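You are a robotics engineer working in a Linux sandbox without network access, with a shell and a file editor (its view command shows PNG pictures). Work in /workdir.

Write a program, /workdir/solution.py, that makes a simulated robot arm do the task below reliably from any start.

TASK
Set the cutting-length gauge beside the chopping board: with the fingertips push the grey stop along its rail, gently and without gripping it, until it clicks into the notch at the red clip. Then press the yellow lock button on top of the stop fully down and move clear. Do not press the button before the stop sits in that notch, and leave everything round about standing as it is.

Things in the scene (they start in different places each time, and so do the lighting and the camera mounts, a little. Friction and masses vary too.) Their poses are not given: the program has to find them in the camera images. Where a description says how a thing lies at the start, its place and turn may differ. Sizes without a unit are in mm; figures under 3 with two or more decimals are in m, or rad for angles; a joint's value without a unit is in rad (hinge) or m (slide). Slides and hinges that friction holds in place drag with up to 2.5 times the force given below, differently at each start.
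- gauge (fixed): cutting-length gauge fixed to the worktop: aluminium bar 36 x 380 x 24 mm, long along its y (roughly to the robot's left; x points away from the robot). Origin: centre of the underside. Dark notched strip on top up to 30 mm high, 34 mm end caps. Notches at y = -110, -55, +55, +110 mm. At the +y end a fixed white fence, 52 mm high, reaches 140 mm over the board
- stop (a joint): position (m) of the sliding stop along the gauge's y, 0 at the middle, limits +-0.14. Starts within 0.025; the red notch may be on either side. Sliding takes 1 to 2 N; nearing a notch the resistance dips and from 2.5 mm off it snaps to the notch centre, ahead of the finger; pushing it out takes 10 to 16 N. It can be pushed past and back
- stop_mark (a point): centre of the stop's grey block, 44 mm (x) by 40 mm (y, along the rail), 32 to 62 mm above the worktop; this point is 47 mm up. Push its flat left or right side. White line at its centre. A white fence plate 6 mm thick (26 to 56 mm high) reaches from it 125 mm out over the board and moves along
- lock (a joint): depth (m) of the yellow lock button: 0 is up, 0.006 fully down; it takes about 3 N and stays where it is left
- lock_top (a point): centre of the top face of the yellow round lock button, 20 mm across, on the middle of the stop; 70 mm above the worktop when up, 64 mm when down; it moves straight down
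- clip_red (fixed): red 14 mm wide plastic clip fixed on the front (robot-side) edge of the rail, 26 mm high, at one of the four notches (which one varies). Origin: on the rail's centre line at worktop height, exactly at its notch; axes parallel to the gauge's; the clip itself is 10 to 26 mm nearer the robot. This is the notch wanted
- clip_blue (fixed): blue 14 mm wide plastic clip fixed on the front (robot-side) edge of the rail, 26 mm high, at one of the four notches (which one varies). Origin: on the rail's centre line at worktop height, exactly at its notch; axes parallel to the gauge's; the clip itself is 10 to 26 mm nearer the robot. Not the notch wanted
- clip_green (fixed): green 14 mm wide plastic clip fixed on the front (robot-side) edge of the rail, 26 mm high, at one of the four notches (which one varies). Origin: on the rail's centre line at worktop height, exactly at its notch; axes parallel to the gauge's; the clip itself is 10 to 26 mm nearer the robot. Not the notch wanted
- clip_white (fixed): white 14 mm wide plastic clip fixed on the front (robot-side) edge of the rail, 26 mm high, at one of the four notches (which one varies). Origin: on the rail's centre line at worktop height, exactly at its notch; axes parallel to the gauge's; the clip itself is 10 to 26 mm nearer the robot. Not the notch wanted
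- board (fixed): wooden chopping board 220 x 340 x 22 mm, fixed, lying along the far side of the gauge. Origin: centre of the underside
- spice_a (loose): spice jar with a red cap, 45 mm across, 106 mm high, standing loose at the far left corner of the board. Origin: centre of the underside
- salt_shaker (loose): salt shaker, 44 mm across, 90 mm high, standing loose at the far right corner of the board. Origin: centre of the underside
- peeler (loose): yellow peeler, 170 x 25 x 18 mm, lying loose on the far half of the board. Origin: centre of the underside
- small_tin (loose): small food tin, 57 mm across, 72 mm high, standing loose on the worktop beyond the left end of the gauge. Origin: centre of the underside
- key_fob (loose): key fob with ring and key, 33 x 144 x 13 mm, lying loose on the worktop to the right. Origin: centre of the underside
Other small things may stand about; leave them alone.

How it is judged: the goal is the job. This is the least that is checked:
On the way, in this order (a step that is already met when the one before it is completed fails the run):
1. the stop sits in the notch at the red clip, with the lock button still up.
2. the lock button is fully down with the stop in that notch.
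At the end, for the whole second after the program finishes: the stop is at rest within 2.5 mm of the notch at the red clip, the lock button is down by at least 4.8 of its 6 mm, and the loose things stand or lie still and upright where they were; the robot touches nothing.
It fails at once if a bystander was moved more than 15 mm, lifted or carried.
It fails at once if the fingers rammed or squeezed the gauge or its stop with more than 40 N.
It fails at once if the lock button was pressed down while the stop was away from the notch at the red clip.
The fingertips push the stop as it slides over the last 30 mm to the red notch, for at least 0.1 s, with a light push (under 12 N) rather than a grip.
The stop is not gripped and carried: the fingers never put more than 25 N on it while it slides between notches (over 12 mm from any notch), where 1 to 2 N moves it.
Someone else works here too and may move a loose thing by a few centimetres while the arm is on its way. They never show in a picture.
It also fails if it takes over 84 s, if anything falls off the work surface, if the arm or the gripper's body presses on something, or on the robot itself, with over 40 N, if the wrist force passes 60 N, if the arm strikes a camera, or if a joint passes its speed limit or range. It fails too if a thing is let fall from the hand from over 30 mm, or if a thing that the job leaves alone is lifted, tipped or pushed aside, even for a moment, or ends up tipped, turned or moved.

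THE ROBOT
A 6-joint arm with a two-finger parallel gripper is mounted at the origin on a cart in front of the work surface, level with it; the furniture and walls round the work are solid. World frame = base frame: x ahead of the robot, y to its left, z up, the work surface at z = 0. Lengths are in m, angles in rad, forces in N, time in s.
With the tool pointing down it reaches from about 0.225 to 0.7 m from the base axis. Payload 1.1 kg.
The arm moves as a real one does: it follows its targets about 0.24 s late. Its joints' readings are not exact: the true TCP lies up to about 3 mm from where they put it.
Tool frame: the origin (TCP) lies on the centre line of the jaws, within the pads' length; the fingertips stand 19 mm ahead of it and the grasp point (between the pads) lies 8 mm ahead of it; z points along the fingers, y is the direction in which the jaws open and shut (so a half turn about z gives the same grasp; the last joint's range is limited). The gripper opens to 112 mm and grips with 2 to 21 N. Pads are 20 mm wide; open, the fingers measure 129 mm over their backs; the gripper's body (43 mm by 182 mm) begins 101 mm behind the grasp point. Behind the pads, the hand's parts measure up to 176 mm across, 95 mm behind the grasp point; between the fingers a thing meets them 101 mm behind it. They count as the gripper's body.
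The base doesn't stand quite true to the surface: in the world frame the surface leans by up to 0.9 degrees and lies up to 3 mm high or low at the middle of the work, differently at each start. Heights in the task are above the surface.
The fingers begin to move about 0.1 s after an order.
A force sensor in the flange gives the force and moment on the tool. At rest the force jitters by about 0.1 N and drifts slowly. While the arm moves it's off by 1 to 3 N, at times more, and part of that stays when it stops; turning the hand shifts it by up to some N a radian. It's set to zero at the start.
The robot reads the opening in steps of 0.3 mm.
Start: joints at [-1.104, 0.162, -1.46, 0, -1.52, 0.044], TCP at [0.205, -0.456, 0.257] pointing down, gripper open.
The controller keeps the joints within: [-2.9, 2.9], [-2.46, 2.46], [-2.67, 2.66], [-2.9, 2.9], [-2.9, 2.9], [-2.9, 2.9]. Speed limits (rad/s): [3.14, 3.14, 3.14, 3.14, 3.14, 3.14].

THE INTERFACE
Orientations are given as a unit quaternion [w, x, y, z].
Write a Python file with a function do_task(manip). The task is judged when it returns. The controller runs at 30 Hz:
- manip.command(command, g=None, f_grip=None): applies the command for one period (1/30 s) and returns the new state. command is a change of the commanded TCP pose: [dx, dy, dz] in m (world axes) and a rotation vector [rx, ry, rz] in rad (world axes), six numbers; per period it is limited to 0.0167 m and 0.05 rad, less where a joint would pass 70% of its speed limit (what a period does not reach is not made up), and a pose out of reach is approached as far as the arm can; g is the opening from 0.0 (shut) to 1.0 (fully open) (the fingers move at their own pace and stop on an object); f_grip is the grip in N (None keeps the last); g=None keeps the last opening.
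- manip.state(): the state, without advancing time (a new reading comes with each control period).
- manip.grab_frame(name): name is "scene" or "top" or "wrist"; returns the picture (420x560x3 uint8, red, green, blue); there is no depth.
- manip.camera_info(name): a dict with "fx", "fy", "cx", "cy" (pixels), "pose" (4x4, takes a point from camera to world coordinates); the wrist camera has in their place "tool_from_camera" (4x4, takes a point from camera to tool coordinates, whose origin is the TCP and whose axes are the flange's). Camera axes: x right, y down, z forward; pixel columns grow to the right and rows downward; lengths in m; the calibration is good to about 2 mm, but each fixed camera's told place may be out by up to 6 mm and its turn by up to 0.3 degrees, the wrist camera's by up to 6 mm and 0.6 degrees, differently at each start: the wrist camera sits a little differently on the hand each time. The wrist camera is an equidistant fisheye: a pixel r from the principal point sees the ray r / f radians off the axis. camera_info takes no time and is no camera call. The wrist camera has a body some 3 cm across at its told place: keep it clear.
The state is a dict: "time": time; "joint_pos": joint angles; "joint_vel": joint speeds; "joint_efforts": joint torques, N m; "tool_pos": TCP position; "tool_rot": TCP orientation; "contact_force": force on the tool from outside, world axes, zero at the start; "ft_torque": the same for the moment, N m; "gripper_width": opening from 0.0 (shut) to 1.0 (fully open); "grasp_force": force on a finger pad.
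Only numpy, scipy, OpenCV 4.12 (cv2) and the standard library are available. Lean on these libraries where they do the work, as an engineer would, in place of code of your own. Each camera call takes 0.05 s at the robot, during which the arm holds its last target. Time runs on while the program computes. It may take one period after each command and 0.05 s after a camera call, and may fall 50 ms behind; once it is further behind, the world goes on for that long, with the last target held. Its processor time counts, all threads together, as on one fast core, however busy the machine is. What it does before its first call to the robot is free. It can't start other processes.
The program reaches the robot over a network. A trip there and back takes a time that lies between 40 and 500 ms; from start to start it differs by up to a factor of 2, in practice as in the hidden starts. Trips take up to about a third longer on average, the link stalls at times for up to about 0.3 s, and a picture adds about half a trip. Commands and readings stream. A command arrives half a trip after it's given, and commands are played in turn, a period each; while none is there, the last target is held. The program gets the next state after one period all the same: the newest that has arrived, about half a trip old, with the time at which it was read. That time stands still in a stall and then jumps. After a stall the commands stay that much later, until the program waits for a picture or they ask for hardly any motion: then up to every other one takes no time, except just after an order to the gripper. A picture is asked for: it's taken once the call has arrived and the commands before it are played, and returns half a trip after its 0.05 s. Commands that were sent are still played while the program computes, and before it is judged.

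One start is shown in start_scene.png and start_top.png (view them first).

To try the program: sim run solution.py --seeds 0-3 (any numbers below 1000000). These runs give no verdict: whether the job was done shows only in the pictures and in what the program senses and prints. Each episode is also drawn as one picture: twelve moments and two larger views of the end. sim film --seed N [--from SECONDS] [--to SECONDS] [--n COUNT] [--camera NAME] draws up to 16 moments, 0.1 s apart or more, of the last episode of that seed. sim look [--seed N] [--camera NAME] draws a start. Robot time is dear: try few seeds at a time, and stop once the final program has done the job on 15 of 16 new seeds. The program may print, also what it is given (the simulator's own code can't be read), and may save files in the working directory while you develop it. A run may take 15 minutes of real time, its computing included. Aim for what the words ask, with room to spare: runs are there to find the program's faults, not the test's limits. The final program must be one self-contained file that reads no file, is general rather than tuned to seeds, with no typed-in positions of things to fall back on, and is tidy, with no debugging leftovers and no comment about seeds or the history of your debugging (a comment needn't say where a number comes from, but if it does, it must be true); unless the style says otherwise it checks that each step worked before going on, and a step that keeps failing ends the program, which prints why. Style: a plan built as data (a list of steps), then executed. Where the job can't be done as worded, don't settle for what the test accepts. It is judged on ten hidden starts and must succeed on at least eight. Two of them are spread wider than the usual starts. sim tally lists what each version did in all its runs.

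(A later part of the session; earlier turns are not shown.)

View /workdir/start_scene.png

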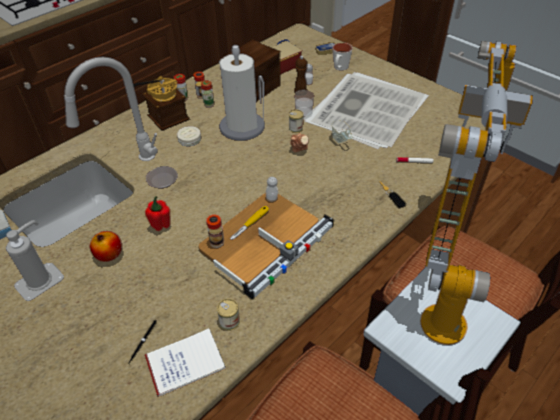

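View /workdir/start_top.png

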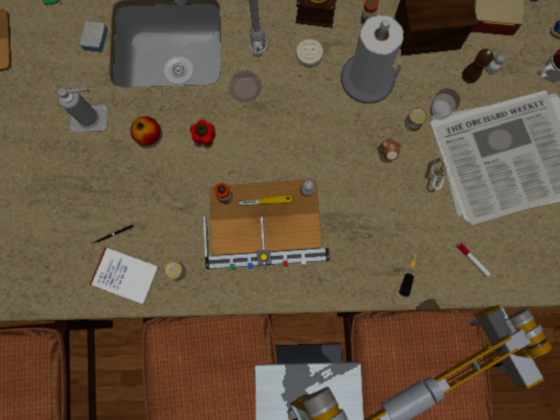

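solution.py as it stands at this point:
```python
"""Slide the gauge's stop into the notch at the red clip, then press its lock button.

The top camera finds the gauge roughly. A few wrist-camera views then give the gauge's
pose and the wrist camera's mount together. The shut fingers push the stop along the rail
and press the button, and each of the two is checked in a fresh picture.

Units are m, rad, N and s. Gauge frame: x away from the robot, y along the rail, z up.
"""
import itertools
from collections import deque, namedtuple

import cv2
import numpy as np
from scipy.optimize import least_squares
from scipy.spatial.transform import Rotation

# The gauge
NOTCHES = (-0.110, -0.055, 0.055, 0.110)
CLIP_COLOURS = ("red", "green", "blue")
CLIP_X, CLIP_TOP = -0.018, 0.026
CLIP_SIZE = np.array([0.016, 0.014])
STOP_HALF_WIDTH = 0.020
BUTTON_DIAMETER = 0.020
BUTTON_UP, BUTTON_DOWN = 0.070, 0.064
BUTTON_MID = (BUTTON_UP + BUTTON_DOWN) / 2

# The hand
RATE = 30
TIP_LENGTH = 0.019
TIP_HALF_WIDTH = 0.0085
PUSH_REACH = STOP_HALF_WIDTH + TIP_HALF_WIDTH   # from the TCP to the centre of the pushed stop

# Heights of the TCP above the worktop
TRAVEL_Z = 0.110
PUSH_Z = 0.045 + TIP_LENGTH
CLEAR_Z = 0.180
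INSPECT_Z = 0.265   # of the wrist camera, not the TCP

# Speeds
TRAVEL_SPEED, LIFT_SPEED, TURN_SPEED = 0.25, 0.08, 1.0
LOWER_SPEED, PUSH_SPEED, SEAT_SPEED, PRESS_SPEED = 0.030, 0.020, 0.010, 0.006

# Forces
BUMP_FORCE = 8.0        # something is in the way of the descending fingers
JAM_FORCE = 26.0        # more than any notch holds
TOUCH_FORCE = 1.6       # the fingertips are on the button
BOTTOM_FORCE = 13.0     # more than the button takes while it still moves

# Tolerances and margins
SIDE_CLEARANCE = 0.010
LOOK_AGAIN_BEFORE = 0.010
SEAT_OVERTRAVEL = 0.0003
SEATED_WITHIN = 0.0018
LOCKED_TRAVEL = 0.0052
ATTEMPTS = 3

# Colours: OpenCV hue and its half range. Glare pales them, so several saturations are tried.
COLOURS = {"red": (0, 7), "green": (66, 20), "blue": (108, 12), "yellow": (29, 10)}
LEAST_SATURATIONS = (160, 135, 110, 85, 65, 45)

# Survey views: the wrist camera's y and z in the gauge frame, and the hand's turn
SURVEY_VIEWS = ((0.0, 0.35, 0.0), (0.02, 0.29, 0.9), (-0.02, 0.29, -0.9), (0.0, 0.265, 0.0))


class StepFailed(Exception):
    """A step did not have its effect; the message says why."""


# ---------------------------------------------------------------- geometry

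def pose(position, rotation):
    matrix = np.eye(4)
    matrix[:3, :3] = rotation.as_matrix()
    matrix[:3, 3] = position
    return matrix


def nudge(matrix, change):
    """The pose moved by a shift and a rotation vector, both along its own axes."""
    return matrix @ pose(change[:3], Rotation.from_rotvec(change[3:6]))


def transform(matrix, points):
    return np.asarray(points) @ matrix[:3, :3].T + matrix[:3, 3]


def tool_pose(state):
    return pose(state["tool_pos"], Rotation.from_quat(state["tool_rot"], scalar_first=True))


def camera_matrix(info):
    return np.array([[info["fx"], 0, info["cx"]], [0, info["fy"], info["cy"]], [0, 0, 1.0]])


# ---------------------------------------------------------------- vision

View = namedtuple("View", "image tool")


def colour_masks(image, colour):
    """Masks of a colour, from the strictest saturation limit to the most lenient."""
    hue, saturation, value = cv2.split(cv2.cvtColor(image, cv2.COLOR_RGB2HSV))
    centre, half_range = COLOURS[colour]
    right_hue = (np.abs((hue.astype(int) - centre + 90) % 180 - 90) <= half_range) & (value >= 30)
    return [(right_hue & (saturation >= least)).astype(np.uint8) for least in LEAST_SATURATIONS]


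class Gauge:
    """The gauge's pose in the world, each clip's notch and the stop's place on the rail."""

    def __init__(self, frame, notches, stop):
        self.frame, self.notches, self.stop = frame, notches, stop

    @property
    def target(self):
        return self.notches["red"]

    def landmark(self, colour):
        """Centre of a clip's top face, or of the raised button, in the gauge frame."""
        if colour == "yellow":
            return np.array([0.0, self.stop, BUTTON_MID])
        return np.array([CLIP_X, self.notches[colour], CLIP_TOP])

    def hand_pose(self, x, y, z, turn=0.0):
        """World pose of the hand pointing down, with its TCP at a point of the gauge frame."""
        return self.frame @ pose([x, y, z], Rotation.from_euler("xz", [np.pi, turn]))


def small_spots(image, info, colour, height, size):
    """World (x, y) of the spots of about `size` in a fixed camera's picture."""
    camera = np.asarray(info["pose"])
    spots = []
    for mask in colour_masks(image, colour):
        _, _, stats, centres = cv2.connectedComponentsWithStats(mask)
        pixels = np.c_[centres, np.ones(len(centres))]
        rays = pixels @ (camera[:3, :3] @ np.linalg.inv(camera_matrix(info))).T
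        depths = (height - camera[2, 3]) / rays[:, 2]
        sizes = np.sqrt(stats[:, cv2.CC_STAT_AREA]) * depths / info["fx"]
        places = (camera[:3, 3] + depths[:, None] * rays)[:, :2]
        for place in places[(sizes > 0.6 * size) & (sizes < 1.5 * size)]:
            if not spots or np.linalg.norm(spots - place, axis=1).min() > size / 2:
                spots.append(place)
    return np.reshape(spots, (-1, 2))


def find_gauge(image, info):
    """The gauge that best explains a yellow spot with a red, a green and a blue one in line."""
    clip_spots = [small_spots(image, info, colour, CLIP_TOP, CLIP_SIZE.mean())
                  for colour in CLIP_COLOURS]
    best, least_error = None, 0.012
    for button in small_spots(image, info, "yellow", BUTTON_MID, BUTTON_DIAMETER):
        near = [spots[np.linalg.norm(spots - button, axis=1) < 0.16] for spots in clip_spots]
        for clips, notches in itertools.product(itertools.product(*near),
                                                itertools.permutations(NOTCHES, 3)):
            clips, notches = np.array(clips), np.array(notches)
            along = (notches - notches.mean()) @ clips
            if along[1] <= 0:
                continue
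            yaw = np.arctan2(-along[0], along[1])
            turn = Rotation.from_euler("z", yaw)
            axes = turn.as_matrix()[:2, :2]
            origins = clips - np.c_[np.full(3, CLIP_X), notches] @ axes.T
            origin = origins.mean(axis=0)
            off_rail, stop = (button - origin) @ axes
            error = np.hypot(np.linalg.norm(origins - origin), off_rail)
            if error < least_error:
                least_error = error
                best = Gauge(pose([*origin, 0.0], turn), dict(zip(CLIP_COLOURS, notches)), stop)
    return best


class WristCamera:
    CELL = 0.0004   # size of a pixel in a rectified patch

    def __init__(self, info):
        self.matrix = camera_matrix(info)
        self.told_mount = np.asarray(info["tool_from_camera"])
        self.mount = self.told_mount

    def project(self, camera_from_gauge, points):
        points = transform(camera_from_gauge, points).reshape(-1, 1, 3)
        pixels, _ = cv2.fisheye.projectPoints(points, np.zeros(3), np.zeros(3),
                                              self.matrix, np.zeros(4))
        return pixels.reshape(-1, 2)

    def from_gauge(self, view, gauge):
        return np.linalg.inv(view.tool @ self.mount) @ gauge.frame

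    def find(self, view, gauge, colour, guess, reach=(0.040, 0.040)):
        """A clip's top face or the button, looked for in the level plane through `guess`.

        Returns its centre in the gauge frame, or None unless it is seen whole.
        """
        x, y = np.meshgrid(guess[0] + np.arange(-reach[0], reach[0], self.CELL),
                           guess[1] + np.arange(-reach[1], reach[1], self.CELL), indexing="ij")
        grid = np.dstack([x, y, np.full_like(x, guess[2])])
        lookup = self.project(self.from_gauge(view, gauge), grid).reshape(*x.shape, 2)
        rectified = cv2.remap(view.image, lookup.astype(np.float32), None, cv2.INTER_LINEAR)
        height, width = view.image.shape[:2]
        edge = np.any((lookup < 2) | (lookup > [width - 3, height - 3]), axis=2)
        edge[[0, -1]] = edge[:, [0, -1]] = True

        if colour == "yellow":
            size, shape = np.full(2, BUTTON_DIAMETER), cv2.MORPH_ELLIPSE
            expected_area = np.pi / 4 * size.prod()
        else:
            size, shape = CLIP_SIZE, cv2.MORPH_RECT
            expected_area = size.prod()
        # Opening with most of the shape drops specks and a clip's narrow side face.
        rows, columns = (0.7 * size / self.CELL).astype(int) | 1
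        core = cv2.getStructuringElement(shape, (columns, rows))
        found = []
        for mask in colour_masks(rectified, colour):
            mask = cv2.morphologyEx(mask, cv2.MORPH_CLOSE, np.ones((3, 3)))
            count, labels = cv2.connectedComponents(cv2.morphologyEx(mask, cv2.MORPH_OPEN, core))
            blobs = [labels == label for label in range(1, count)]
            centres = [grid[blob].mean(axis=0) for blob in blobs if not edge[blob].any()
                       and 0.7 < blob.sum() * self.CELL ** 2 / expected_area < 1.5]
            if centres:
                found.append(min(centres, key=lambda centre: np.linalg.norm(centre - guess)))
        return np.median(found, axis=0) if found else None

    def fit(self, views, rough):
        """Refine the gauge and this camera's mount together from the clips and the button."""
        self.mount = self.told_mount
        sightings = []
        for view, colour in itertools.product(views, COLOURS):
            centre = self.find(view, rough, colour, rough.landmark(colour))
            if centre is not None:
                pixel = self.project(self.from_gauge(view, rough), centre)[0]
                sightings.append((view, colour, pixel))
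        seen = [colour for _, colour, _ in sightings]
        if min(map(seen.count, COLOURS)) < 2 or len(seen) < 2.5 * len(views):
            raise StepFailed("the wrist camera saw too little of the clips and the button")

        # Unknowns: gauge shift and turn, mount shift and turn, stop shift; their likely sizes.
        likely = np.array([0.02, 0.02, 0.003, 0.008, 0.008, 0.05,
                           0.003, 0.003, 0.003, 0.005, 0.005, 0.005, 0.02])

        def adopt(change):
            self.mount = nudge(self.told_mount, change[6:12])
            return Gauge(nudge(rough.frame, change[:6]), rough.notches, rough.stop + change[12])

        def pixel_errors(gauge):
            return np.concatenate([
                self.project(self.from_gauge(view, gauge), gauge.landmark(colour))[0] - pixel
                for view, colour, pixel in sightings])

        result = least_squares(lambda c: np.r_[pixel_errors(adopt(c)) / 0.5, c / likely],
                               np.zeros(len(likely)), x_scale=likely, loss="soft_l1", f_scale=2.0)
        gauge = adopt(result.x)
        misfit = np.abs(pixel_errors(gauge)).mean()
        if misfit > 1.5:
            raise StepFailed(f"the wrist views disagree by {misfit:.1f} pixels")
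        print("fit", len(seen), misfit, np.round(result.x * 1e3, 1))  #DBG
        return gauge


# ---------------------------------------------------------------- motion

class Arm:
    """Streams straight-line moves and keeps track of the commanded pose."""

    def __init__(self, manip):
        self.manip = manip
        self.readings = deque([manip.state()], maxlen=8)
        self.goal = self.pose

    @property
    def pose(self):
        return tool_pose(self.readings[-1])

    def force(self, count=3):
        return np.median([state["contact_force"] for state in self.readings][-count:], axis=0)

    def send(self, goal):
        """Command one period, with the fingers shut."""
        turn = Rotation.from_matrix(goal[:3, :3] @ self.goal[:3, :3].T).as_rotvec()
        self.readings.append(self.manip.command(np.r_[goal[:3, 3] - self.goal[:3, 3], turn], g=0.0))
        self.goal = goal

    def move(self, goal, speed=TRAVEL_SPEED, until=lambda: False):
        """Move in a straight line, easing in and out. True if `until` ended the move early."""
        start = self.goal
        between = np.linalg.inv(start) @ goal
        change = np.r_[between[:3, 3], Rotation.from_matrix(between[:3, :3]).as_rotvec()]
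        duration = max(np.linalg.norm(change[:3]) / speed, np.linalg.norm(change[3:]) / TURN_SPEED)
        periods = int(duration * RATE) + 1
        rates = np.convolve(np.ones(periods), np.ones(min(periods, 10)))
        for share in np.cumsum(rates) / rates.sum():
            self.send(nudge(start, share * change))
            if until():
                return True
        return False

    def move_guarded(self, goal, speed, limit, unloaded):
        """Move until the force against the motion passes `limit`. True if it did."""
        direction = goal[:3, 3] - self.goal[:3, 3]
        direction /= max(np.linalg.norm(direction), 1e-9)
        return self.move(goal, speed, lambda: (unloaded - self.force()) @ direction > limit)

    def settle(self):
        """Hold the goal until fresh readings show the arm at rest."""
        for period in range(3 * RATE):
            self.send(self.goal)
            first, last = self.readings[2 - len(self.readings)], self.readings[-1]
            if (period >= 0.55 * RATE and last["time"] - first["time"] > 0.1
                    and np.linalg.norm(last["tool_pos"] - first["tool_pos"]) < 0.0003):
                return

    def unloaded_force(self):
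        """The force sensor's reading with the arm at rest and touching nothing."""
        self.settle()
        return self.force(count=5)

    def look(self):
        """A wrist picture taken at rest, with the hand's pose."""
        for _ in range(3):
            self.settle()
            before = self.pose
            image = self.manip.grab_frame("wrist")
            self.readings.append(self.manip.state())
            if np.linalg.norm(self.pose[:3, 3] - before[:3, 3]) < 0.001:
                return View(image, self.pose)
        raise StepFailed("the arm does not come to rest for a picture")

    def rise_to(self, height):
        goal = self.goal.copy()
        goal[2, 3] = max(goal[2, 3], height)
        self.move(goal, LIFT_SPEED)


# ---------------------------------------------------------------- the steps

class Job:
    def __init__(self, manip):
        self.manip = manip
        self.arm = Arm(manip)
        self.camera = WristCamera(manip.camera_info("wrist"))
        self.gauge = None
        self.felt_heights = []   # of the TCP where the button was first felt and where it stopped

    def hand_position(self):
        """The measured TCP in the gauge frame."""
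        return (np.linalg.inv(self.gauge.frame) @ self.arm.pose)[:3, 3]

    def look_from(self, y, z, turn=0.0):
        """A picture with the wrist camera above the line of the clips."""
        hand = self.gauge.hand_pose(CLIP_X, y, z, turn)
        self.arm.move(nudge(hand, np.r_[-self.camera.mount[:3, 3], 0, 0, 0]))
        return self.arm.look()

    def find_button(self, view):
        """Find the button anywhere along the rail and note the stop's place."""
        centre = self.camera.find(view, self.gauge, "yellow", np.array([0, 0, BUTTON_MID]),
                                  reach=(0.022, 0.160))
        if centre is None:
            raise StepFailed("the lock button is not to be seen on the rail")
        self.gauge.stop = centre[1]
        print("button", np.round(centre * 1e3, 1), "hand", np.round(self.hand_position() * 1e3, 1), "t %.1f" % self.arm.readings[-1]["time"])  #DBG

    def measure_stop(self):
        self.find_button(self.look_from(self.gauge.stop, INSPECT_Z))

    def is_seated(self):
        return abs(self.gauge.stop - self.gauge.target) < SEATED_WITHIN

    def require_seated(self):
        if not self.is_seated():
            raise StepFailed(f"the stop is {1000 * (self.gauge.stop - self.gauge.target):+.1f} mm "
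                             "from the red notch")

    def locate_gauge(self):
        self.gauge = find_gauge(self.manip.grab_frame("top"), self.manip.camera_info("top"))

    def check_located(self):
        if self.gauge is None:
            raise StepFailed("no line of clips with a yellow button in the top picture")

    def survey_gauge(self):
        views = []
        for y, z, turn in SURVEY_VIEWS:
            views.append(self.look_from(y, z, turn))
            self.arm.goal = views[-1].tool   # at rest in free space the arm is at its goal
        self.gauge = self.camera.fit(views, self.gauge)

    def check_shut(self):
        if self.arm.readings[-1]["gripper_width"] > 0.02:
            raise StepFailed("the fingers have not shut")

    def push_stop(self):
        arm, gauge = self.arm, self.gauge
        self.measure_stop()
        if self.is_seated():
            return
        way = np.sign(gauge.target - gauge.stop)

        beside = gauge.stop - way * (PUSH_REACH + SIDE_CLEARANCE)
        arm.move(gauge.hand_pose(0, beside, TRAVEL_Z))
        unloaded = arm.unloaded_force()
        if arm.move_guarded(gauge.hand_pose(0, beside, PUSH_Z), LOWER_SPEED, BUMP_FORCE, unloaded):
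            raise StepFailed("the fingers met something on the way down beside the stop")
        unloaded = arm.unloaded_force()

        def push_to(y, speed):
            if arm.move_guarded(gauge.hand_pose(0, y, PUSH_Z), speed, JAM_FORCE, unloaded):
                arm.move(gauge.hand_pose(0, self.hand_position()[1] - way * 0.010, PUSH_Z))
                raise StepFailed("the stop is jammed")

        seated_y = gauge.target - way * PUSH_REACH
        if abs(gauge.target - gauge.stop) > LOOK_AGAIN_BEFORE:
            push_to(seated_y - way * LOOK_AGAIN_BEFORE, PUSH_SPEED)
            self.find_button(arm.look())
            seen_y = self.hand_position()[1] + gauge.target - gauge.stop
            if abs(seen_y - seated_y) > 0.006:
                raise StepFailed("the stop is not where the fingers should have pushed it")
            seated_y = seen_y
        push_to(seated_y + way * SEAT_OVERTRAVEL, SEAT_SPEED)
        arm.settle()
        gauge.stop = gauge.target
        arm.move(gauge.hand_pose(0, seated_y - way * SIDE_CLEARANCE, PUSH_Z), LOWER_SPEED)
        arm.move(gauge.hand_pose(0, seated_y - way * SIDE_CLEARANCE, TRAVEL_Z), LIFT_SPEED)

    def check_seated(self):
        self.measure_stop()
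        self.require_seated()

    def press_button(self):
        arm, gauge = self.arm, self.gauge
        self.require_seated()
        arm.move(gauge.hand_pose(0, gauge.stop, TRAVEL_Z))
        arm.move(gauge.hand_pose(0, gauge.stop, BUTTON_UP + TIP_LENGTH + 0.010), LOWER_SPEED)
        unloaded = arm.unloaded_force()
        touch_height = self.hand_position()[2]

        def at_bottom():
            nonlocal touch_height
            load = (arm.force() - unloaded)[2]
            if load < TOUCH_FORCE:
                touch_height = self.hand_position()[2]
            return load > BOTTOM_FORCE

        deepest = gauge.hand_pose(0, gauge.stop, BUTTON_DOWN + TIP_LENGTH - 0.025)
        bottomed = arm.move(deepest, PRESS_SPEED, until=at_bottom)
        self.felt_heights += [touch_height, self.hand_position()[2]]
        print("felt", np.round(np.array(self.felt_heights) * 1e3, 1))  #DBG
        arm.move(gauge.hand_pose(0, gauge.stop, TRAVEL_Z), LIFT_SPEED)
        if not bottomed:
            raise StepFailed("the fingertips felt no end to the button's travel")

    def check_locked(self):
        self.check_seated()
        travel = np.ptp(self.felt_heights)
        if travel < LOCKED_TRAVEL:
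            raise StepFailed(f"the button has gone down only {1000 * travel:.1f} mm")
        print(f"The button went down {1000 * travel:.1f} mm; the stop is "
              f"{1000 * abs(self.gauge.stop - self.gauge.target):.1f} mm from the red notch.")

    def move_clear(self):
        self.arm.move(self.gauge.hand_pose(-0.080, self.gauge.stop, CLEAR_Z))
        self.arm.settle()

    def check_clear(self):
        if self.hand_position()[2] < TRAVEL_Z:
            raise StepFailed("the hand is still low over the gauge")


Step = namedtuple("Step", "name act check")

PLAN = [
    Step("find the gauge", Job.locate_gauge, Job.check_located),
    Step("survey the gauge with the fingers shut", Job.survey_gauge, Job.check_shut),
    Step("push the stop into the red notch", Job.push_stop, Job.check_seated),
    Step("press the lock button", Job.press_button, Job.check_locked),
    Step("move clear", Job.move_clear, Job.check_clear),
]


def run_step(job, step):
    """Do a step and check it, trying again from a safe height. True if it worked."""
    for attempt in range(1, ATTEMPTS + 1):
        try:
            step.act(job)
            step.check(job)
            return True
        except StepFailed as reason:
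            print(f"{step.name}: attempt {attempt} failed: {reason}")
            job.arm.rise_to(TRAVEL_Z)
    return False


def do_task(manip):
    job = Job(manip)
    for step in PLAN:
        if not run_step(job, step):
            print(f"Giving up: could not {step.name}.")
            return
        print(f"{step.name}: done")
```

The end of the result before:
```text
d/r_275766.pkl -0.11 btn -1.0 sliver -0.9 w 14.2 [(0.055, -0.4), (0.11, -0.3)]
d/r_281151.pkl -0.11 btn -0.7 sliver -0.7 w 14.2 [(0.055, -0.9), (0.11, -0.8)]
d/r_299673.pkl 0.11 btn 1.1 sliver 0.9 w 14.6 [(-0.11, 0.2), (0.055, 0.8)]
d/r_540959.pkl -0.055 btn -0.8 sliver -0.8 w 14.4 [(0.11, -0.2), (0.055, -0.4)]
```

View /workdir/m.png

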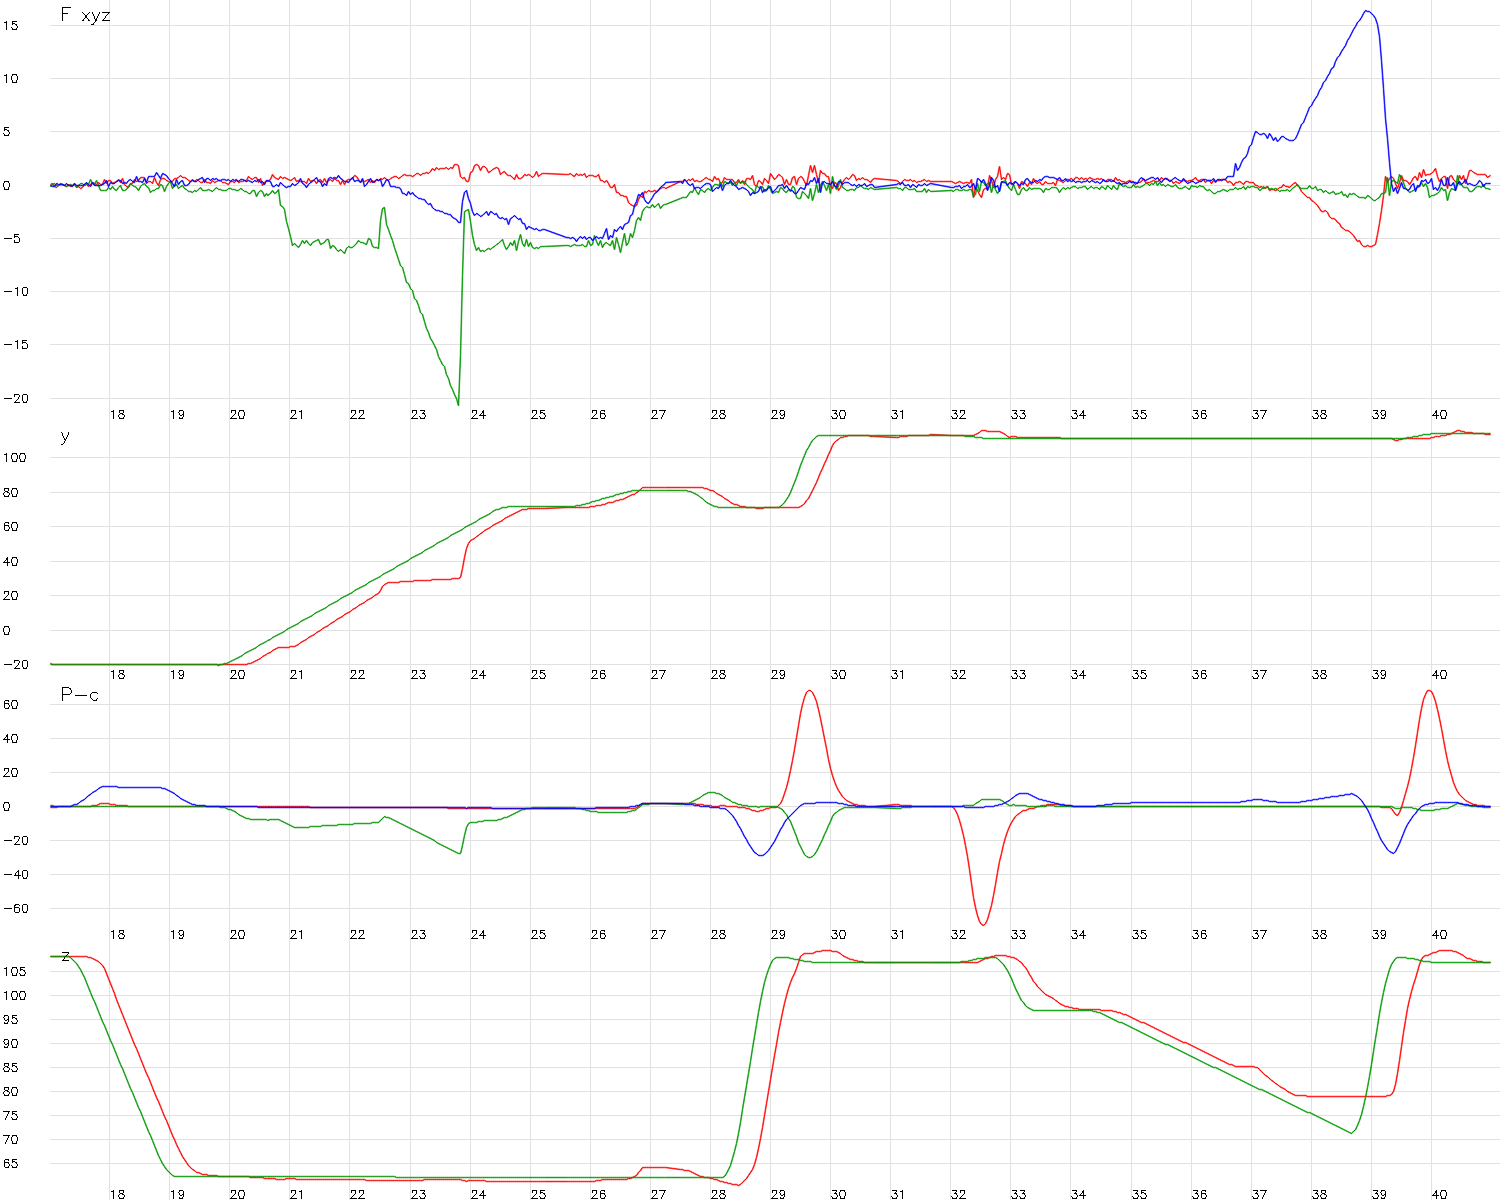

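```bash
cd /workdir; python3 - <<'E'
s=open('solution.py').read()
s=''.join(l for l in s.splitlines(True) if '#DBG' not in l)
a=s.index("    def find_button(self, view):"); b=s.index("    def is_seated")
s=s[:a]+'''    def find_stop(self, view):
        """The stop's place on the rail, from its button."""
        centre = self.camera.find(view, self.gauge, "yellow", np.array([0, 0, BUTTON_MID]),
                                  reach=(0.022, 0.160))
        if centre is None:
            raise StepFailed("the lock button is not to be seen on the rail")
        return centre[1]

    def measure_stop(self):
        """Measure from above, against the nearest clip in view so that arm errors cancel."""
        gauge = self.gauge
        view = self.look_from(gauge.stop, INSPECT_Z)
        gauge.stop = self.find_stop(view)
        for colour, notch in sorted(gauge.notches.items(), key=lambda n: abs(n[1] - gauge.stop)):
            if abs(notch - gauge.stop) > STOP_HALF_WIDTH + CLIP_SIZE[1]:
                clip = self.camera.find(view, gauge, colour, gauge.landmark(colour))
                if clip is not None:
                    gauge.stop -= clip[1] - notch
                    return

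'''+s[b:]
s=s.replace("            self.find_button(arm.look())\n","            gauge.stop = self.find_stop(arm.look())\n")
s=s.replace("maxlen=8","maxlen=6").replace("self.readings[2 - len(self.readings)]","self.readings[0]")
s=s.replace('''class Job:
    def __init__''','''class Job:
    """What is known about the scene, and the actions and checks that the plan is made of."""

    def __init__''')
s=s.replace('''    def push_stop(self):
''','''    def push_stop(self):
        """Push with the back of the shut fingers, pausing once to see how far is left."""
''')
s=s.replace('''    def press_button(self):
''','''    def press_button(self):
        """Lower the shut fingertips on the button until its travel ends."""
''')
s=s.replace("        gauge.stop = gauge.target\n","        gauge.stop = gauge.target   # where the check will look for it\n")
open('solution.py','w').write(s)
E
cat solution.py; awk 'length>100' solution.py; python3 -m pyflakes solution.py 2>&1 | head
```

```bash
cd /workdir; sim run solution.py --seeds 119; sim run solution.py --seeds 1000-1003
```

```text
"""Slide the gauge's stop into the notch at the red clip, then press its lock button.

The top camera finds the gauge roughly. A few wrist-camera views then give the gauge's
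pose and the wrist camera's mount together. The shut fingers push the stop along the rail
and press the button, and each of the two is checked in a fresh picture.

Units are m, rad, N and s. Gauge frame: x away from the robot, y along the rail, z up.
"""
import itertools
from collections import deque, namedtuple

import cv2
import numpy as np
from scipy.optimize import least_squares
from scipy.spatial.transform import Rotation

# The gauge
NOTCHES = (-0.110, -0.055, 0.055, 0.110)
CLIP_COLOURS = ("red", "green", "blue")
CLIP_X, CLIP_TOP = -0.018, 0.026
CLIP_SIZE = np.array([0.016, 0.014])
STOP_HALF_WIDTH = 0.020
BUTTON_DIAMETER = 0.020
BUTTON_UP, BUTTON_DOWN = 0.070, 0.064
BUTTON_MID = (BUTTON_UP + BUTTON_DOWN) / 2

# The hand
RATE = 30
TIP_LENGTH = 0.019
TIP_HALF_WIDTH = 0.0085
PUSH_REACH = STOP_HALF_WIDTH + TIP_HALF_WIDTH   # from the TCP to the centre of the pushed stop

# Heights of the TCP above the worktop
TRAVEL_Z = 0.110
PUSH_Z = 0.045 + TIP_LENGTH
CLEAR_Z = 0.180
INSPECT_Z = 0.265   # of the wrist camera, not the TCP

# Speeds
TRAVEL_SPEED, LIFT_SPEED, TURN_SPEED = 0.25, 0.08, 1.0
LOWER_SPEED, PUSH_SPEED, SEAT_SPEED, PRESS_SPEED = 0.030, 0.020, 0.010, 0.006

# Forces
BUMP_FORCE = 8.0        # something is in the way of the descending fingers
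JAM_FORCE = 26.0        # more than any notch holds
TOUCH_FORCE = 1.6       # the fingertips are on the button
BOTTOM_FORCE = 13.0     # more than the button takes while it still moves

# Tolerances and margins
SIDE_CLEARANCE = 0.010
LOOK_AGAIN_BEFORE = 0.010
SEAT_OVERTRAVEL = 0.0003
SEATED_WITHIN = 0.0018
LOCKED_TRAVEL = 0.0052
ATTEMPTS = 3

# Colours: OpenCV hue and its half range. Glare pales them, so several saturations are tried.
COLOURS = {"red": (0, 7), "green": (66, 20), "blue": (108, 12), "yellow": (29, 10)}
LEAST_SATURATIONS = (160, 135, 110, 85, 65, 45)

# Survey views: the wrist camera's y and z in the gauge frame, and the hand's turn
SURVEY_VIEWS = ((0.0, 0.35, 0.0), (0.02, 0.29, 0.9), (-0.02, 0.29, -0.9), (0.0, 0.265, 0.0))


class StepFailed(Exception):
    """A step did not have its effect; the message says why."""


# ---------------------------------------------------------------- geometry

def pose(position, rotation):
    matrix = np.eye(4)
    matrix[:3, :3] = rotation.as_matrix()
    matrix[:3, 3] = position
    return matrix


def nudge(matrix, change):
    """The pose moved by a shift and a rotation vector, both along its own axes."""
    return matrix @ pose(change[:3], Rotation.from_rotvec(change[3:6]))


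def transform(matrix, points):
    return np.asarray(points) @ matrix[:3, :3].T + matrix[:3, 3]


def tool_pose(state):
    return pose(state["tool_pos"], Rotation.from_quat(state["tool_rot"], scalar_first=True))


def camera_matrix(info):
    return np.array([[info["fx"], 0, info["cx"]], [0, info["fy"], info["cy"]], [0, 0, 1.0]])


# ---------------------------------------------------------------- vision

View = namedtuple("View", "image tool")


def colour_masks(image, colour):
    """Masks of a colour, from the strictest saturation limit to the most lenient."""
    hue, saturation, value = cv2.split(cv2.cvtColor(image, cv2.COLOR_RGB2HSV))
    centre, half_range = COLOURS[colour]
    right_hue = (np.abs((hue.astype(int) - centre + 90) % 180 - 90) <= half_range) & (value >= 30)
    return [(right_hue & (saturation >= least)).astype(np.uint8) for least in LEAST_SATURATIONS]


class Gauge:
    """The gauge's pose in the world, each clip's notch and the stop's place on the rail."""

    def __init__(self, frame, notches, stop):
        self.frame, self.notches, self.stop = frame, notches, stop

    @property
    def target(self):
        return self.notches["red"]

    def landmark(self, colour):
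        """Centre of a clip's top face, or of the raised button, in the gauge frame."""
        if colour == "yellow":
            return np.array([0.0, self.stop, BUTTON_MID])
        return np.array([CLIP_X, self.notches[colour], CLIP_TOP])

    def hand_pose(self, x, y, z, turn=0.0):
        """World pose of the hand pointing down, with its TCP at a point of the gauge frame."""
        return self.frame @ pose([x, y, z], Rotation.from_euler("xz", [np.pi, turn]))


def small_spots(image, info, colour, height, size):
    """World (x, y) of the spots of about `size` in a fixed camera's picture."""
    camera = np.asarray(info["pose"])
    spots = []
    for mask in colour_masks(image, colour):
        _, _, stats, centres = cv2.connectedComponentsWithStats(mask)
        pixels = np.c_[centres, np.ones(len(centres))]
        rays = pixels @ (camera[:3, :3] @ np.linalg.inv(camera_matrix(info))).T
        depths = (height - camera[2, 3]) / rays[:, 2]
        sizes = np.sqrt(stats[:, cv2.CC_STAT_AREA]) * depths / info["fx"]
        places = (camera[:3, 3] + depths[:, None] * rays)[:, :2]
        for place in places[(sizes > 0.6 * size) & (sizes < 1.5 * size)]:
            if not spots or np.linalg.norm(spots - place, axis=1).min() > size / 2:
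                spots.append(place)
    return np.reshape(spots, (-1, 2))


def find_gauge(image, info):
    """The gauge that best explains a yellow spot with a red, a green and a blue one in line."""
    clip_spots = [small_spots(image, info, colour, CLIP_TOP, CLIP_SIZE.mean())
                  for colour in CLIP_COLOURS]
    best, least_error = None, 0.012
    for button in small_spots(image, info, "yellow", BUTTON_MID, BUTTON_DIAMETER):
        near = [spots[np.linalg.norm(spots - button, axis=1) < 0.16] for spots in clip_spots]
        for clips, notches in itertools.product(itertools.product(*near),
                                                itertools.permutations(NOTCHES, 3)):
            clips, notches = np.array(clips), np.array(notches)
            along = (notches - notches.mean()) @ clips
            if along[1] <= 0:
                continue
            yaw = np.arctan2(-along[0], along[1])
            turn = Rotation.from_euler("z", yaw)
            axes = turn.as_matrix()[:2, :2]
            origins = clips - np.c_[np.full(3, CLIP_X), notches] @ axes.T
            origin = origins.mean(axis=0)
            off_rail, stop = (button - origin) @ axes
            error = np.hypot(np.linalg.norm(origins - origin), off_rail)
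            if error < least_error:
                least_error = error
                best = Gauge(pose([*origin, 0.0], turn), dict(zip(CLIP_COLOURS, notches)), stop)
    return best


class WristCamera:
    CELL = 0.0004   # size of a pixel in a rectified patch

    def __init__(self, info):
        self.matrix = camera_matrix(info)
        self.told_mount = np.asarray(info["tool_from_camera"])
        self.mount = self.told_mount

    def project(self, camera_from_gauge, points):
        points = transform(camera_from_gauge, points).reshape(-1, 1, 3)
        pixels, _ = cv2.fisheye.projectPoints(points, np.zeros(3), np.zeros(3),
                                              self.matrix, np.zeros(4))
        return pixels.reshape(-1, 2)

    def from_gauge(self, view, gauge):
        return np.linalg.inv(view.tool @ self.mount) @ gauge.frame

    def find(self, view, gauge, colour, guess, reach=(0.040, 0.040)):
        """A clip's top face or the button, looked for in the level plane through `guess`.

        Returns its centre in the gauge frame, or None unless it is seen whole.
        """
        x, y = np.meshgrid(guess[0] + np.arange(-reach[0], reach[0], self.CELL),
                           guess[1] + np.arange(-reach[1], reach[1], self.CELL), indexing="ij")
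        grid = np.dstack([x, y, np.full_like(x, guess[2])])
        lookup = self.project(self.from_gauge(view, gauge), grid).reshape(*x.shape, 2)
        rectified = cv2.remap(view.image, lookup.astype(np.float32), None, cv2.INTER_LINEAR)
        height, width = view.image.shape[:2]
        edge = np.any((lookup < 2) | (lookup > [width - 3, height - 3]), axis=2)
        edge[[0, -1]] = edge[:, [0, -1]] = True

        if colour == "yellow":
            size, shape = np.full(2, BUTTON_DIAMETER), cv2.MORPH_ELLIPSE
            expected_area = np.pi / 4 * size.prod()
        else:
            size, shape = CLIP_SIZE, cv2.MORPH_RECT
            expected_area = size.prod()
        # Opening with most of the shape drops specks and a clip's narrow side face.
        rows, columns = (0.7 * size / self.CELL).astype(int) | 1
        core = cv2.getStructuringElement(shape, (columns, rows))
        found = []
        for mask in colour_masks(rectified, colour):
            mask = cv2.morphologyEx(mask, cv2.MORPH_CLOSE, np.ones((3, 3)))
            count, labels = cv2.connectedComponents(cv2.morphologyEx(mask, cv2.MORPH_OPEN, core))
            blobs = [labels == label for label in range(1, count)]
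            centres = [grid[blob].mean(axis=0) for blob in blobs if not edge[blob].any()
                       and 0.7 < blob.sum() * self.CELL ** 2 / expected_area < 1.5]
            if centres:
                found.append(min(centres, key=lambda centre: np.linalg.norm(centre - guess)))
        return np.median(found, axis=0) if found else None

    def fit(self, views, rough):
        """Refine the gauge and this camera's mount together from the clips and the button."""
        self.mount = self.told_mount
        sightings = []
        for view, colour in itertools.product(views, COLOURS):
            centre = self.find(view, rough, colour, rough.landmark(colour))
            if centre is not None:
                pixel = self.project(self.from_gauge(view, rough), centre)[0]
                sightings.append((view, colour, pixel))
        seen = [colour for _, colour, _ in sightings]
        if min(map(seen.count, COLOURS)) < 2 or len(seen) < 2.5 * len(views):
            raise StepFailed("the wrist camera saw too little of the clips and the button")

        # Unknowns: gauge shift and turn, mount shift and turn, stop shift; their likely sizes.
        likely = np.array([0.02, 0.02, 0.003, 0.008, 0.008, 0.05,
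                           0.003, 0.003, 0.003, 0.005, 0.005, 0.005, 0.02])

        def adopt(change):
            self.mount = nudge(self.told_mount, change[6:12])
            return Gauge(nudge(rough.frame, change[:6]), rough.notches, rough.stop + change[12])

        def pixel_errors(gauge):
            return np.concatenate([
                self.project(self.from_gauge(view, gauge), gauge.landmark(colour))[0] - pixel
                for view, colour, pixel in sightings])

        result = least_squares(lambda c: np.r_[pixel_errors(adopt(c)) / 0.5, c / likely],
                               np.zeros(len(likely)), x_scale=likely, loss="soft_l1", f_scale=2.0)
        gauge = adopt(result.x)
        misfit = np.abs(pixel_errors(gauge)).mean()
        if misfit > 1.5:
            raise StepFailed(f"the wrist views disagree by {misfit:.1f} pixels")
        return gauge


# ---------------------------------------------------------------- motion

class Arm:
    """Streams straight-line moves and keeps track of the commanded pose."""

    def __init__(self, manip):
        self.manip = manip
        self.readings = deque([manip.state()], maxlen=6)
        self.goal = self.pose

    @property
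    def pose(self):
        return tool_pose(self.readings[-1])

    def force(self, count=3):
        return np.median([state["contact_force"] for state in self.readings][-count:], axis=0)

    def send(self, goal):
        """Command one period, with the fingers shut."""
        turn = Rotation.from_matrix(goal[:3, :3] @ self.goal[:3, :3].T).as_rotvec()
        self.readings.append(self.manip.command(np.r_[goal[:3, 3] - self.goal[:3, 3], turn], g=0.0))
        self.goal = goal

    def move(self, goal, speed=TRAVEL_SPEED, until=lambda: False):
        """Move in a straight line, easing in and out. True if `until` ended the move early."""
        start = self.goal
        between = np.linalg.inv(start) @ goal
        change = np.r_[between[:3, 3], Rotation.from_matrix(between[:3, :3]).as_rotvec()]
        duration = max(np.linalg.norm(change[:3]) / speed, np.linalg.norm(change[3:]) / TURN_SPEED)
        periods = int(duration * RATE) + 1
        rates = np.convolve(np.ones(periods), np.ones(min(periods, 10)))
        for share in np.cumsum(rates) / rates.sum():
            self.send(nudge(start, share * change))
            if until():
                return True
        return False

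    def move_guarded(self, goal, speed, limit, unloaded):
        """Move until the force against the motion passes `limit`. True if it did."""
        direction = goal[:3, 3] - self.goal[:3, 3]
        direction /= max(np.linalg.norm(direction), 1e-9)
        return self.move(goal, speed, lambda: (unloaded - self.force()) @ direction > limit)

    def settle(self):
        """Hold the goal until fresh readings show the arm at rest."""
        for period in range(3 * RATE):
            self.send(self.goal)
            first, last = self.readings[0], self.readings[-1]
            if (period >= 0.55 * RATE and last["time"] - first["time"] > 0.1
                    and np.linalg.norm(last["tool_pos"] - first["tool_pos"]) < 0.0003):
                return

    def unloaded_force(self):
        """The force sensor's reading with the arm at rest and touching nothing."""
        self.settle()
        return self.force(count=5)

    def look(self):
        """A wrist picture taken at rest, with the hand's pose."""
        for _ in range(3):
            self.settle()
            before = self.pose
            image = self.manip.grab_frame("wrist")
            self.readings.append(self.manip.state())
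            if np.linalg.norm(self.pose[:3, 3] - before[:3, 3]) < 0.001:
                return View(image, self.pose)
        raise StepFailed("the arm does not come to rest for a picture")

    def rise_to(self, height):
        goal = self.goal.copy()
        goal[2, 3] = max(goal[2, 3], height)
        self.move(goal, LIFT_SPEED)


# ---------------------------------------------------------------- the steps

class Job:
    """What is known about the scene, and the actions and checks that the plan is made of."""

    def __init__(self, manip):
        self.manip = manip
        self.arm = Arm(manip)
        self.camera = WristCamera(manip.camera_info("wrist"))
        self.gauge = None
        self.felt_heights = []   # of the TCP where the button was first felt and where it stopped

    def hand_position(self):
        """The measured TCP in the gauge frame."""
        return (np.linalg.inv(self.gauge.frame) @ self.arm.pose)[:3, 3]

    def look_from(self, y, z, turn=0.0):
        """A picture with the wrist camera above the line of the clips."""
        hand = self.gauge.hand_pose(CLIP_X, y, z, turn)
        self.arm.move(nudge(hand, np.r_[-self.camera.mount[:3, 3], 0, 0, 0]))
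        return self.arm.look()

    def find_stop(self, view):
        """The stop's place on the rail, from its button."""
        centre = self.camera.find(view, self.gauge, "yellow", np.array([0, 0, BUTTON_MID]),
                                  reach=(0.022, 0.160))
        if centre is None:
            raise StepFailed("the lock button is not to be seen on the rail")
        return centre[1]

    def measure_stop(self):
        """Measure from above, against the nearest clip in view so that arm errors cancel."""
        gauge = self.gauge
        view = self.look_from(gauge.stop, INSPECT_Z)
        gauge.stop = self.find_stop(view)
        for colour, notch in sorted(gauge.notches.items(), key=lambda n: abs(n[1] - gauge.stop)):
            if abs(notch - gauge.stop) > STOP_HALF_WIDTH + CLIP_SIZE[1]:
                clip = self.camera.find(view, gauge, colour, gauge.landmark(colour))
                if clip is not None:
                    gauge.stop -= clip[1] - notch
                    return

    def is_seated(self):
        return abs(self.gauge.stop - self.gauge.target) < SEATED_WITHIN

    def require_seated(self):
        if not self.is_seated():
            raise StepFailed(f"the stop is {1000 * (self.gauge.stop - self.gauge.target):+.1f} mm "
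                             "from the red notch")

    def locate_gauge(self):
        self.gauge = find_gauge(self.manip.grab_frame("top"), self.manip.camera_info("top"))

    def check_located(self):
        if self.gauge is None:
            raise StepFailed("no line of clips with a yellow button in the top picture")

    def survey_gauge(self):
        views = []
        for y, z, turn in SURVEY_VIEWS:
            views.append(self.look_from(y, z, turn))
            self.arm.goal = views[-1].tool   # at rest in free space the arm is at its goal
        self.gauge = self.camera.fit(views, self.gauge)

    def check_shut(self):
        if self.arm.readings[-1]["gripper_width"] > 0.02:
            raise StepFailed("the fingers have not shut")

    def push_stop(self):
        """Push with the back of the shut fingers, pausing once to see how far is left."""
        arm, gauge = self.arm, self.gauge
        self.measure_stop()
        if self.is_seated():
            return
        way = np.sign(gauge.target - gauge.stop)

        beside = gauge.stop - way * (PUSH_REACH + SIDE_CLEARANCE)
        arm.move(gauge.hand_pose(0, beside, TRAVEL_Z))
        unloaded = arm.unloaded_force()
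        if arm.move_guarded(gauge.hand_pose(0, beside, PUSH_Z), LOWER_SPEED, BUMP_FORCE, unloaded):
            raise StepFailed("the fingers met something on the way down beside the stop")
        unloaded = arm.unloaded_force()

        def push_to(y, speed):
            if arm.move_guarded(gauge.hand_pose(0, y, PUSH_Z), speed, JAM_FORCE, unloaded):
                arm.move(gauge.hand_pose(0, self.hand_position()[1] - way * 0.010, PUSH_Z))
                raise StepFailed("the stop is jammed")

        seated_y = gauge.target - way * PUSH_REACH
        if abs(gauge.target - gauge.stop) > LOOK_AGAIN_BEFORE:
            push_to(seated_y - way * LOOK_AGAIN_BEFORE, PUSH_SPEED)
            gauge.stop = self.find_stop(arm.look())
            seen_y = self.hand_position()[1] + gauge.target - gauge.stop
            if abs(seen_y - seated_y) > 0.006:
                raise StepFailed("the stop is not where the fingers should have pushed it")
            seated_y = seen_y
        push_to(seated_y + way * SEAT_OVERTRAVEL, SEAT_SPEED)
        arm.settle()
        gauge.stop = gauge.target   # where the check will look for it
        arm.move(gauge.hand_pose(0, seated_y - way * SIDE_CLEARANCE, PUSH_Z), LOWER_SPEED)
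        arm.move(gauge.hand_pose(0, seated_y - way * SIDE_CLEARANCE, TRAVEL_Z), LIFT_SPEED)

    def check_seated(self):
        self.measure_stop()
        self.require_seated()

    def press_button(self):
        """Lower the shut fingertips on the button until its travel ends."""
        arm, gauge = self.arm, self.gauge
        self.require_seated()
        arm.move(gauge.hand_pose(0, gauge.stop, TRAVEL_Z))
        arm.move(gauge.hand_pose(0, gauge.stop, BUTTON_UP + TIP_LENGTH + 0.010), LOWER_SPEED)
        unloaded = arm.unloaded_force()
        touch_height = self.hand_position()[2]

        def at_bottom():
            nonlocal touch_height
            load = (arm.force() - unloaded)[2]
            if load < TOUCH_FORCE:
                touch_height = self.hand_position()[2]
            return load > BOTTOM_FORCE

        deepest = gauge.hand_pose(0, gauge.stop, BUTTON_DOWN + TIP_LENGTH - 0.025)
        bottomed = arm.move(deepest, PRESS_SPEED, until=at_bottom)
        self.felt_heights += [touch_height, self.hand_position()[2]]
        arm.move(gauge.hand_pose(0, gauge.stop, TRAVEL_Z), LIFT_SPEED)
        if not bottomed:
            raise StepFailed("the fingertips felt no end to the button's travel")

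    def check_locked(self):
        self.check_seated()
        travel = np.ptp(self.felt_heights)
        if travel < LOCKED_TRAVEL:
            raise StepFailed(f"the button has gone down only {1000 * travel:.1f} mm")
        print(f"The button went down {1000 * travel:.1f} mm; the stop is "
              f"{1000 * abs(self.gauge.stop - self.gauge.target):.1f} mm from the red notch.")

    def move_clear(self):
        self.arm.move(self.gauge.hand_pose(-0.080, self.gauge.stop, CLEAR_Z))
        self.arm.settle()

    def check_clear(self):
        if self.hand_position()[2] < TRAVEL_Z:
            raise StepFailed("the hand is still low over the gauge")


Step = namedtuple("Step", "name act check")

PLAN = [
    Step("find the gauge", Job.locate_gauge, Job.check_located),
    Step("survey the gauge with the fingers shut", Job.survey_gauge, Job.check_shut),
    Step("push the stop into the red notch", Job.push_stop, Job.check_seated),
    Step("press the lock button", Job.press_button, Job.check_locked),
    Step("move clear", Job.move_clear, Job.check_clear),
]


def run_step(job, step):
    """Do a step and check it, trying again from a safe height. True if it worked."""
    for attempt in range(1, ATTEMPTS + 1):
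        try:
            step.act(job)
            step.check(job)
            return True
        except StepFailed as reason:
            print(f"{step.name}: attempt {attempt} failed: {reason}")
            job.arm.rise_to(TRAVEL_Z)
    return False


def do_task(manip):
    job = Job(manip)
    for step in PLAN:
        if not run_step(job, step):
            print(f"Giving up: could not {step.name}.")
            return
        print(f"{step.name}: done")
```

```text
seed 119: ran (46.43 s, 0.2 s of it while the program computed)
  peaks (forces smoothed over 0.04 s; joint_speed as a share of its limit): {'wrist_N': 21.54, 'joint_speed': 0.35}
  printed:
    find the gauge: done
    survey the gauge with the fingers shut: done
    push the stop into the red notch: done
    The button went down 6.2 mm; the stop is 0.2 mm from the red notch.
    press the lock button: done
    move clear: done
seed 119 drawn, picture: /workdir/pics/film_9_119.png
1 run
seed 1000: ran (42.51 s, 0.16 s of it while the program computed)
  peaks (forces smoothed over 0.04 s; joint_speed as a share of its limit): {'wrist_N': 17.5, 'joint_speed': 0.35}
  printed:
    find the gauge: done
    survey the gauge with the fingers shut: done
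    push the stop into the red notch: done
    The button went down 6.3 mm; the stop is 0.6 mm from the red notch.
    press the lock button: done
    move clear: done
seed 1001: ran (44.69 s, 0.15 s of it while the program computed)
  peaks (forces smoothed over 0.04 s; joint_speed as a share of its limit): {'wrist_N': 19.74, 'joint_speed': 0.36}
  printed:
    find the gauge: done
    survey the gauge with the fingers shut: done
    push the stop into the red notch: done
    The button went down 6.3 mm; the stop is 0.2 mm from the red notch.
    press the lock button: done
    move clear: done
seed 1002: ran (44.47 s, 0.15 s of it while the program computed)
  peaks (forces smoothed over 0.04 s; joint_speed as a share of its limit): {'wrist_N': 19.55, 'joint_speed': 0.36}
  printed:
    find the gauge: done
    survey the gauge with the fingers shut: done
    push the stop into the red notch: done
    The button went down 6.3 mm; the stop is 0.8 mm from the red notch.
    press the lock button: done
    move clear: done
seed 1003: ran (46.09 s, 0.18 s of it while the program computed)
  peaks (forces smoothed over 0.04 s; joint_speed as a share of its limit): {'wrist_N': 21.19, 'joint_speed': 0.34}
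  printed:
    find the gauge: done
    survey the gauge with the fingers shut: done
    push the stop into the red notch: done
    The button went down 6.2 mm; the stop is 0.8 mm from the red notch.
    press the lock button: done
    move clear: done
seed 1000 drawn, picture: /workdir/pics/film_13_1000.png
seed 1001 drawn, picture: /workdir/pics/film_13_1001.png
seed 1002 drawn, picture: /workdir/pics/film_13_1002.png
seed 1003 drawn, picture: /workdir/pics/film_13_1003.png
4 run
```

View /workdir/pics/film_13_1003.png

```bash
cd /workdir; sim film --seed 1003 --from 20 --to 41 --n 12 --camera wrist
```

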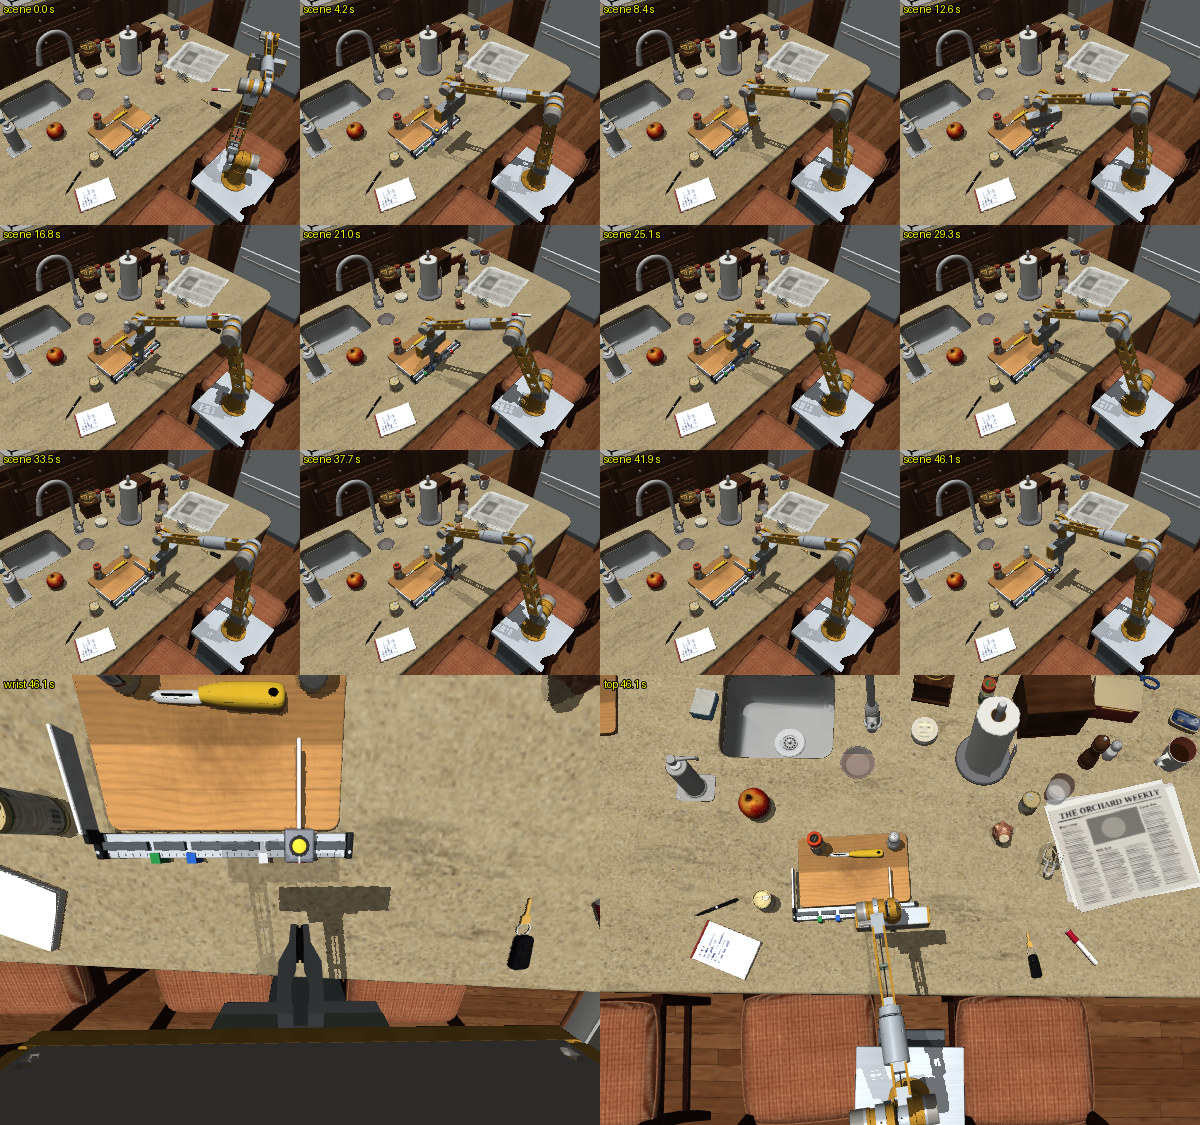

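```text
picture: /workdir/pics/part_0_1003.png
```

```bash
cd /workdir; python3 - <<'E'
s=open('solution.py').read()
s=s.replace('''pose and the wrist camera's mount together. The shut fingers push the stop along the rail
and press the button, and each of the two is checked in a fresh picture.
''','''pose and the wrist camera's mount together. The shut fingers push the stop along the rail,
a picture confirms that it is seated, and they press the button, feeling how far it travels.
''')
open('solution.py','w').write(s)
open('fault.py','w').write(s+'''
SEAT_OVERTRAVEL=-0.007; BOTTOM_FORCE=2.0
_r=Arm.rise_to; _n=[0]
def _rise(self,h):
    global SEAT_OVERTRAVEL,BOTTOM_FORCE
    _n[0]+=1; SEAT_OVERTRAVEL=0.0003
    if _n[0]>1: BOTTOM_FORCE=13.0
    _r(self,h)
Arm.rise_to=_rise
''')
E
sim run fault.py --seeds 5
```

```text
seed 5: ran (60.91 s, 0.17 s of it while the program computed)
  peaks (forces smoothed over 0.04 s; joint_speed as a share of its limit): {'wrist_N': 19.97, 'joint_speed': 0.34}
  printed:
    find the gauge: done
    survey the gauge with the fingers shut: done
    push the stop into the red notch: attempt 1 failed: the stop is -8.8 mm from the red notch
    push the stop into the red notch: done
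    press the lock button: attempt 1 failed: the button has gone down only 0.0 mm
    The button went down 6.3 mm; the stop is 0.5 mm from the red notch.
    press the lock button: done
    move clear: done
seed 5 drawn, picture: /workdir/pics/film_14_5.png
1 run
```

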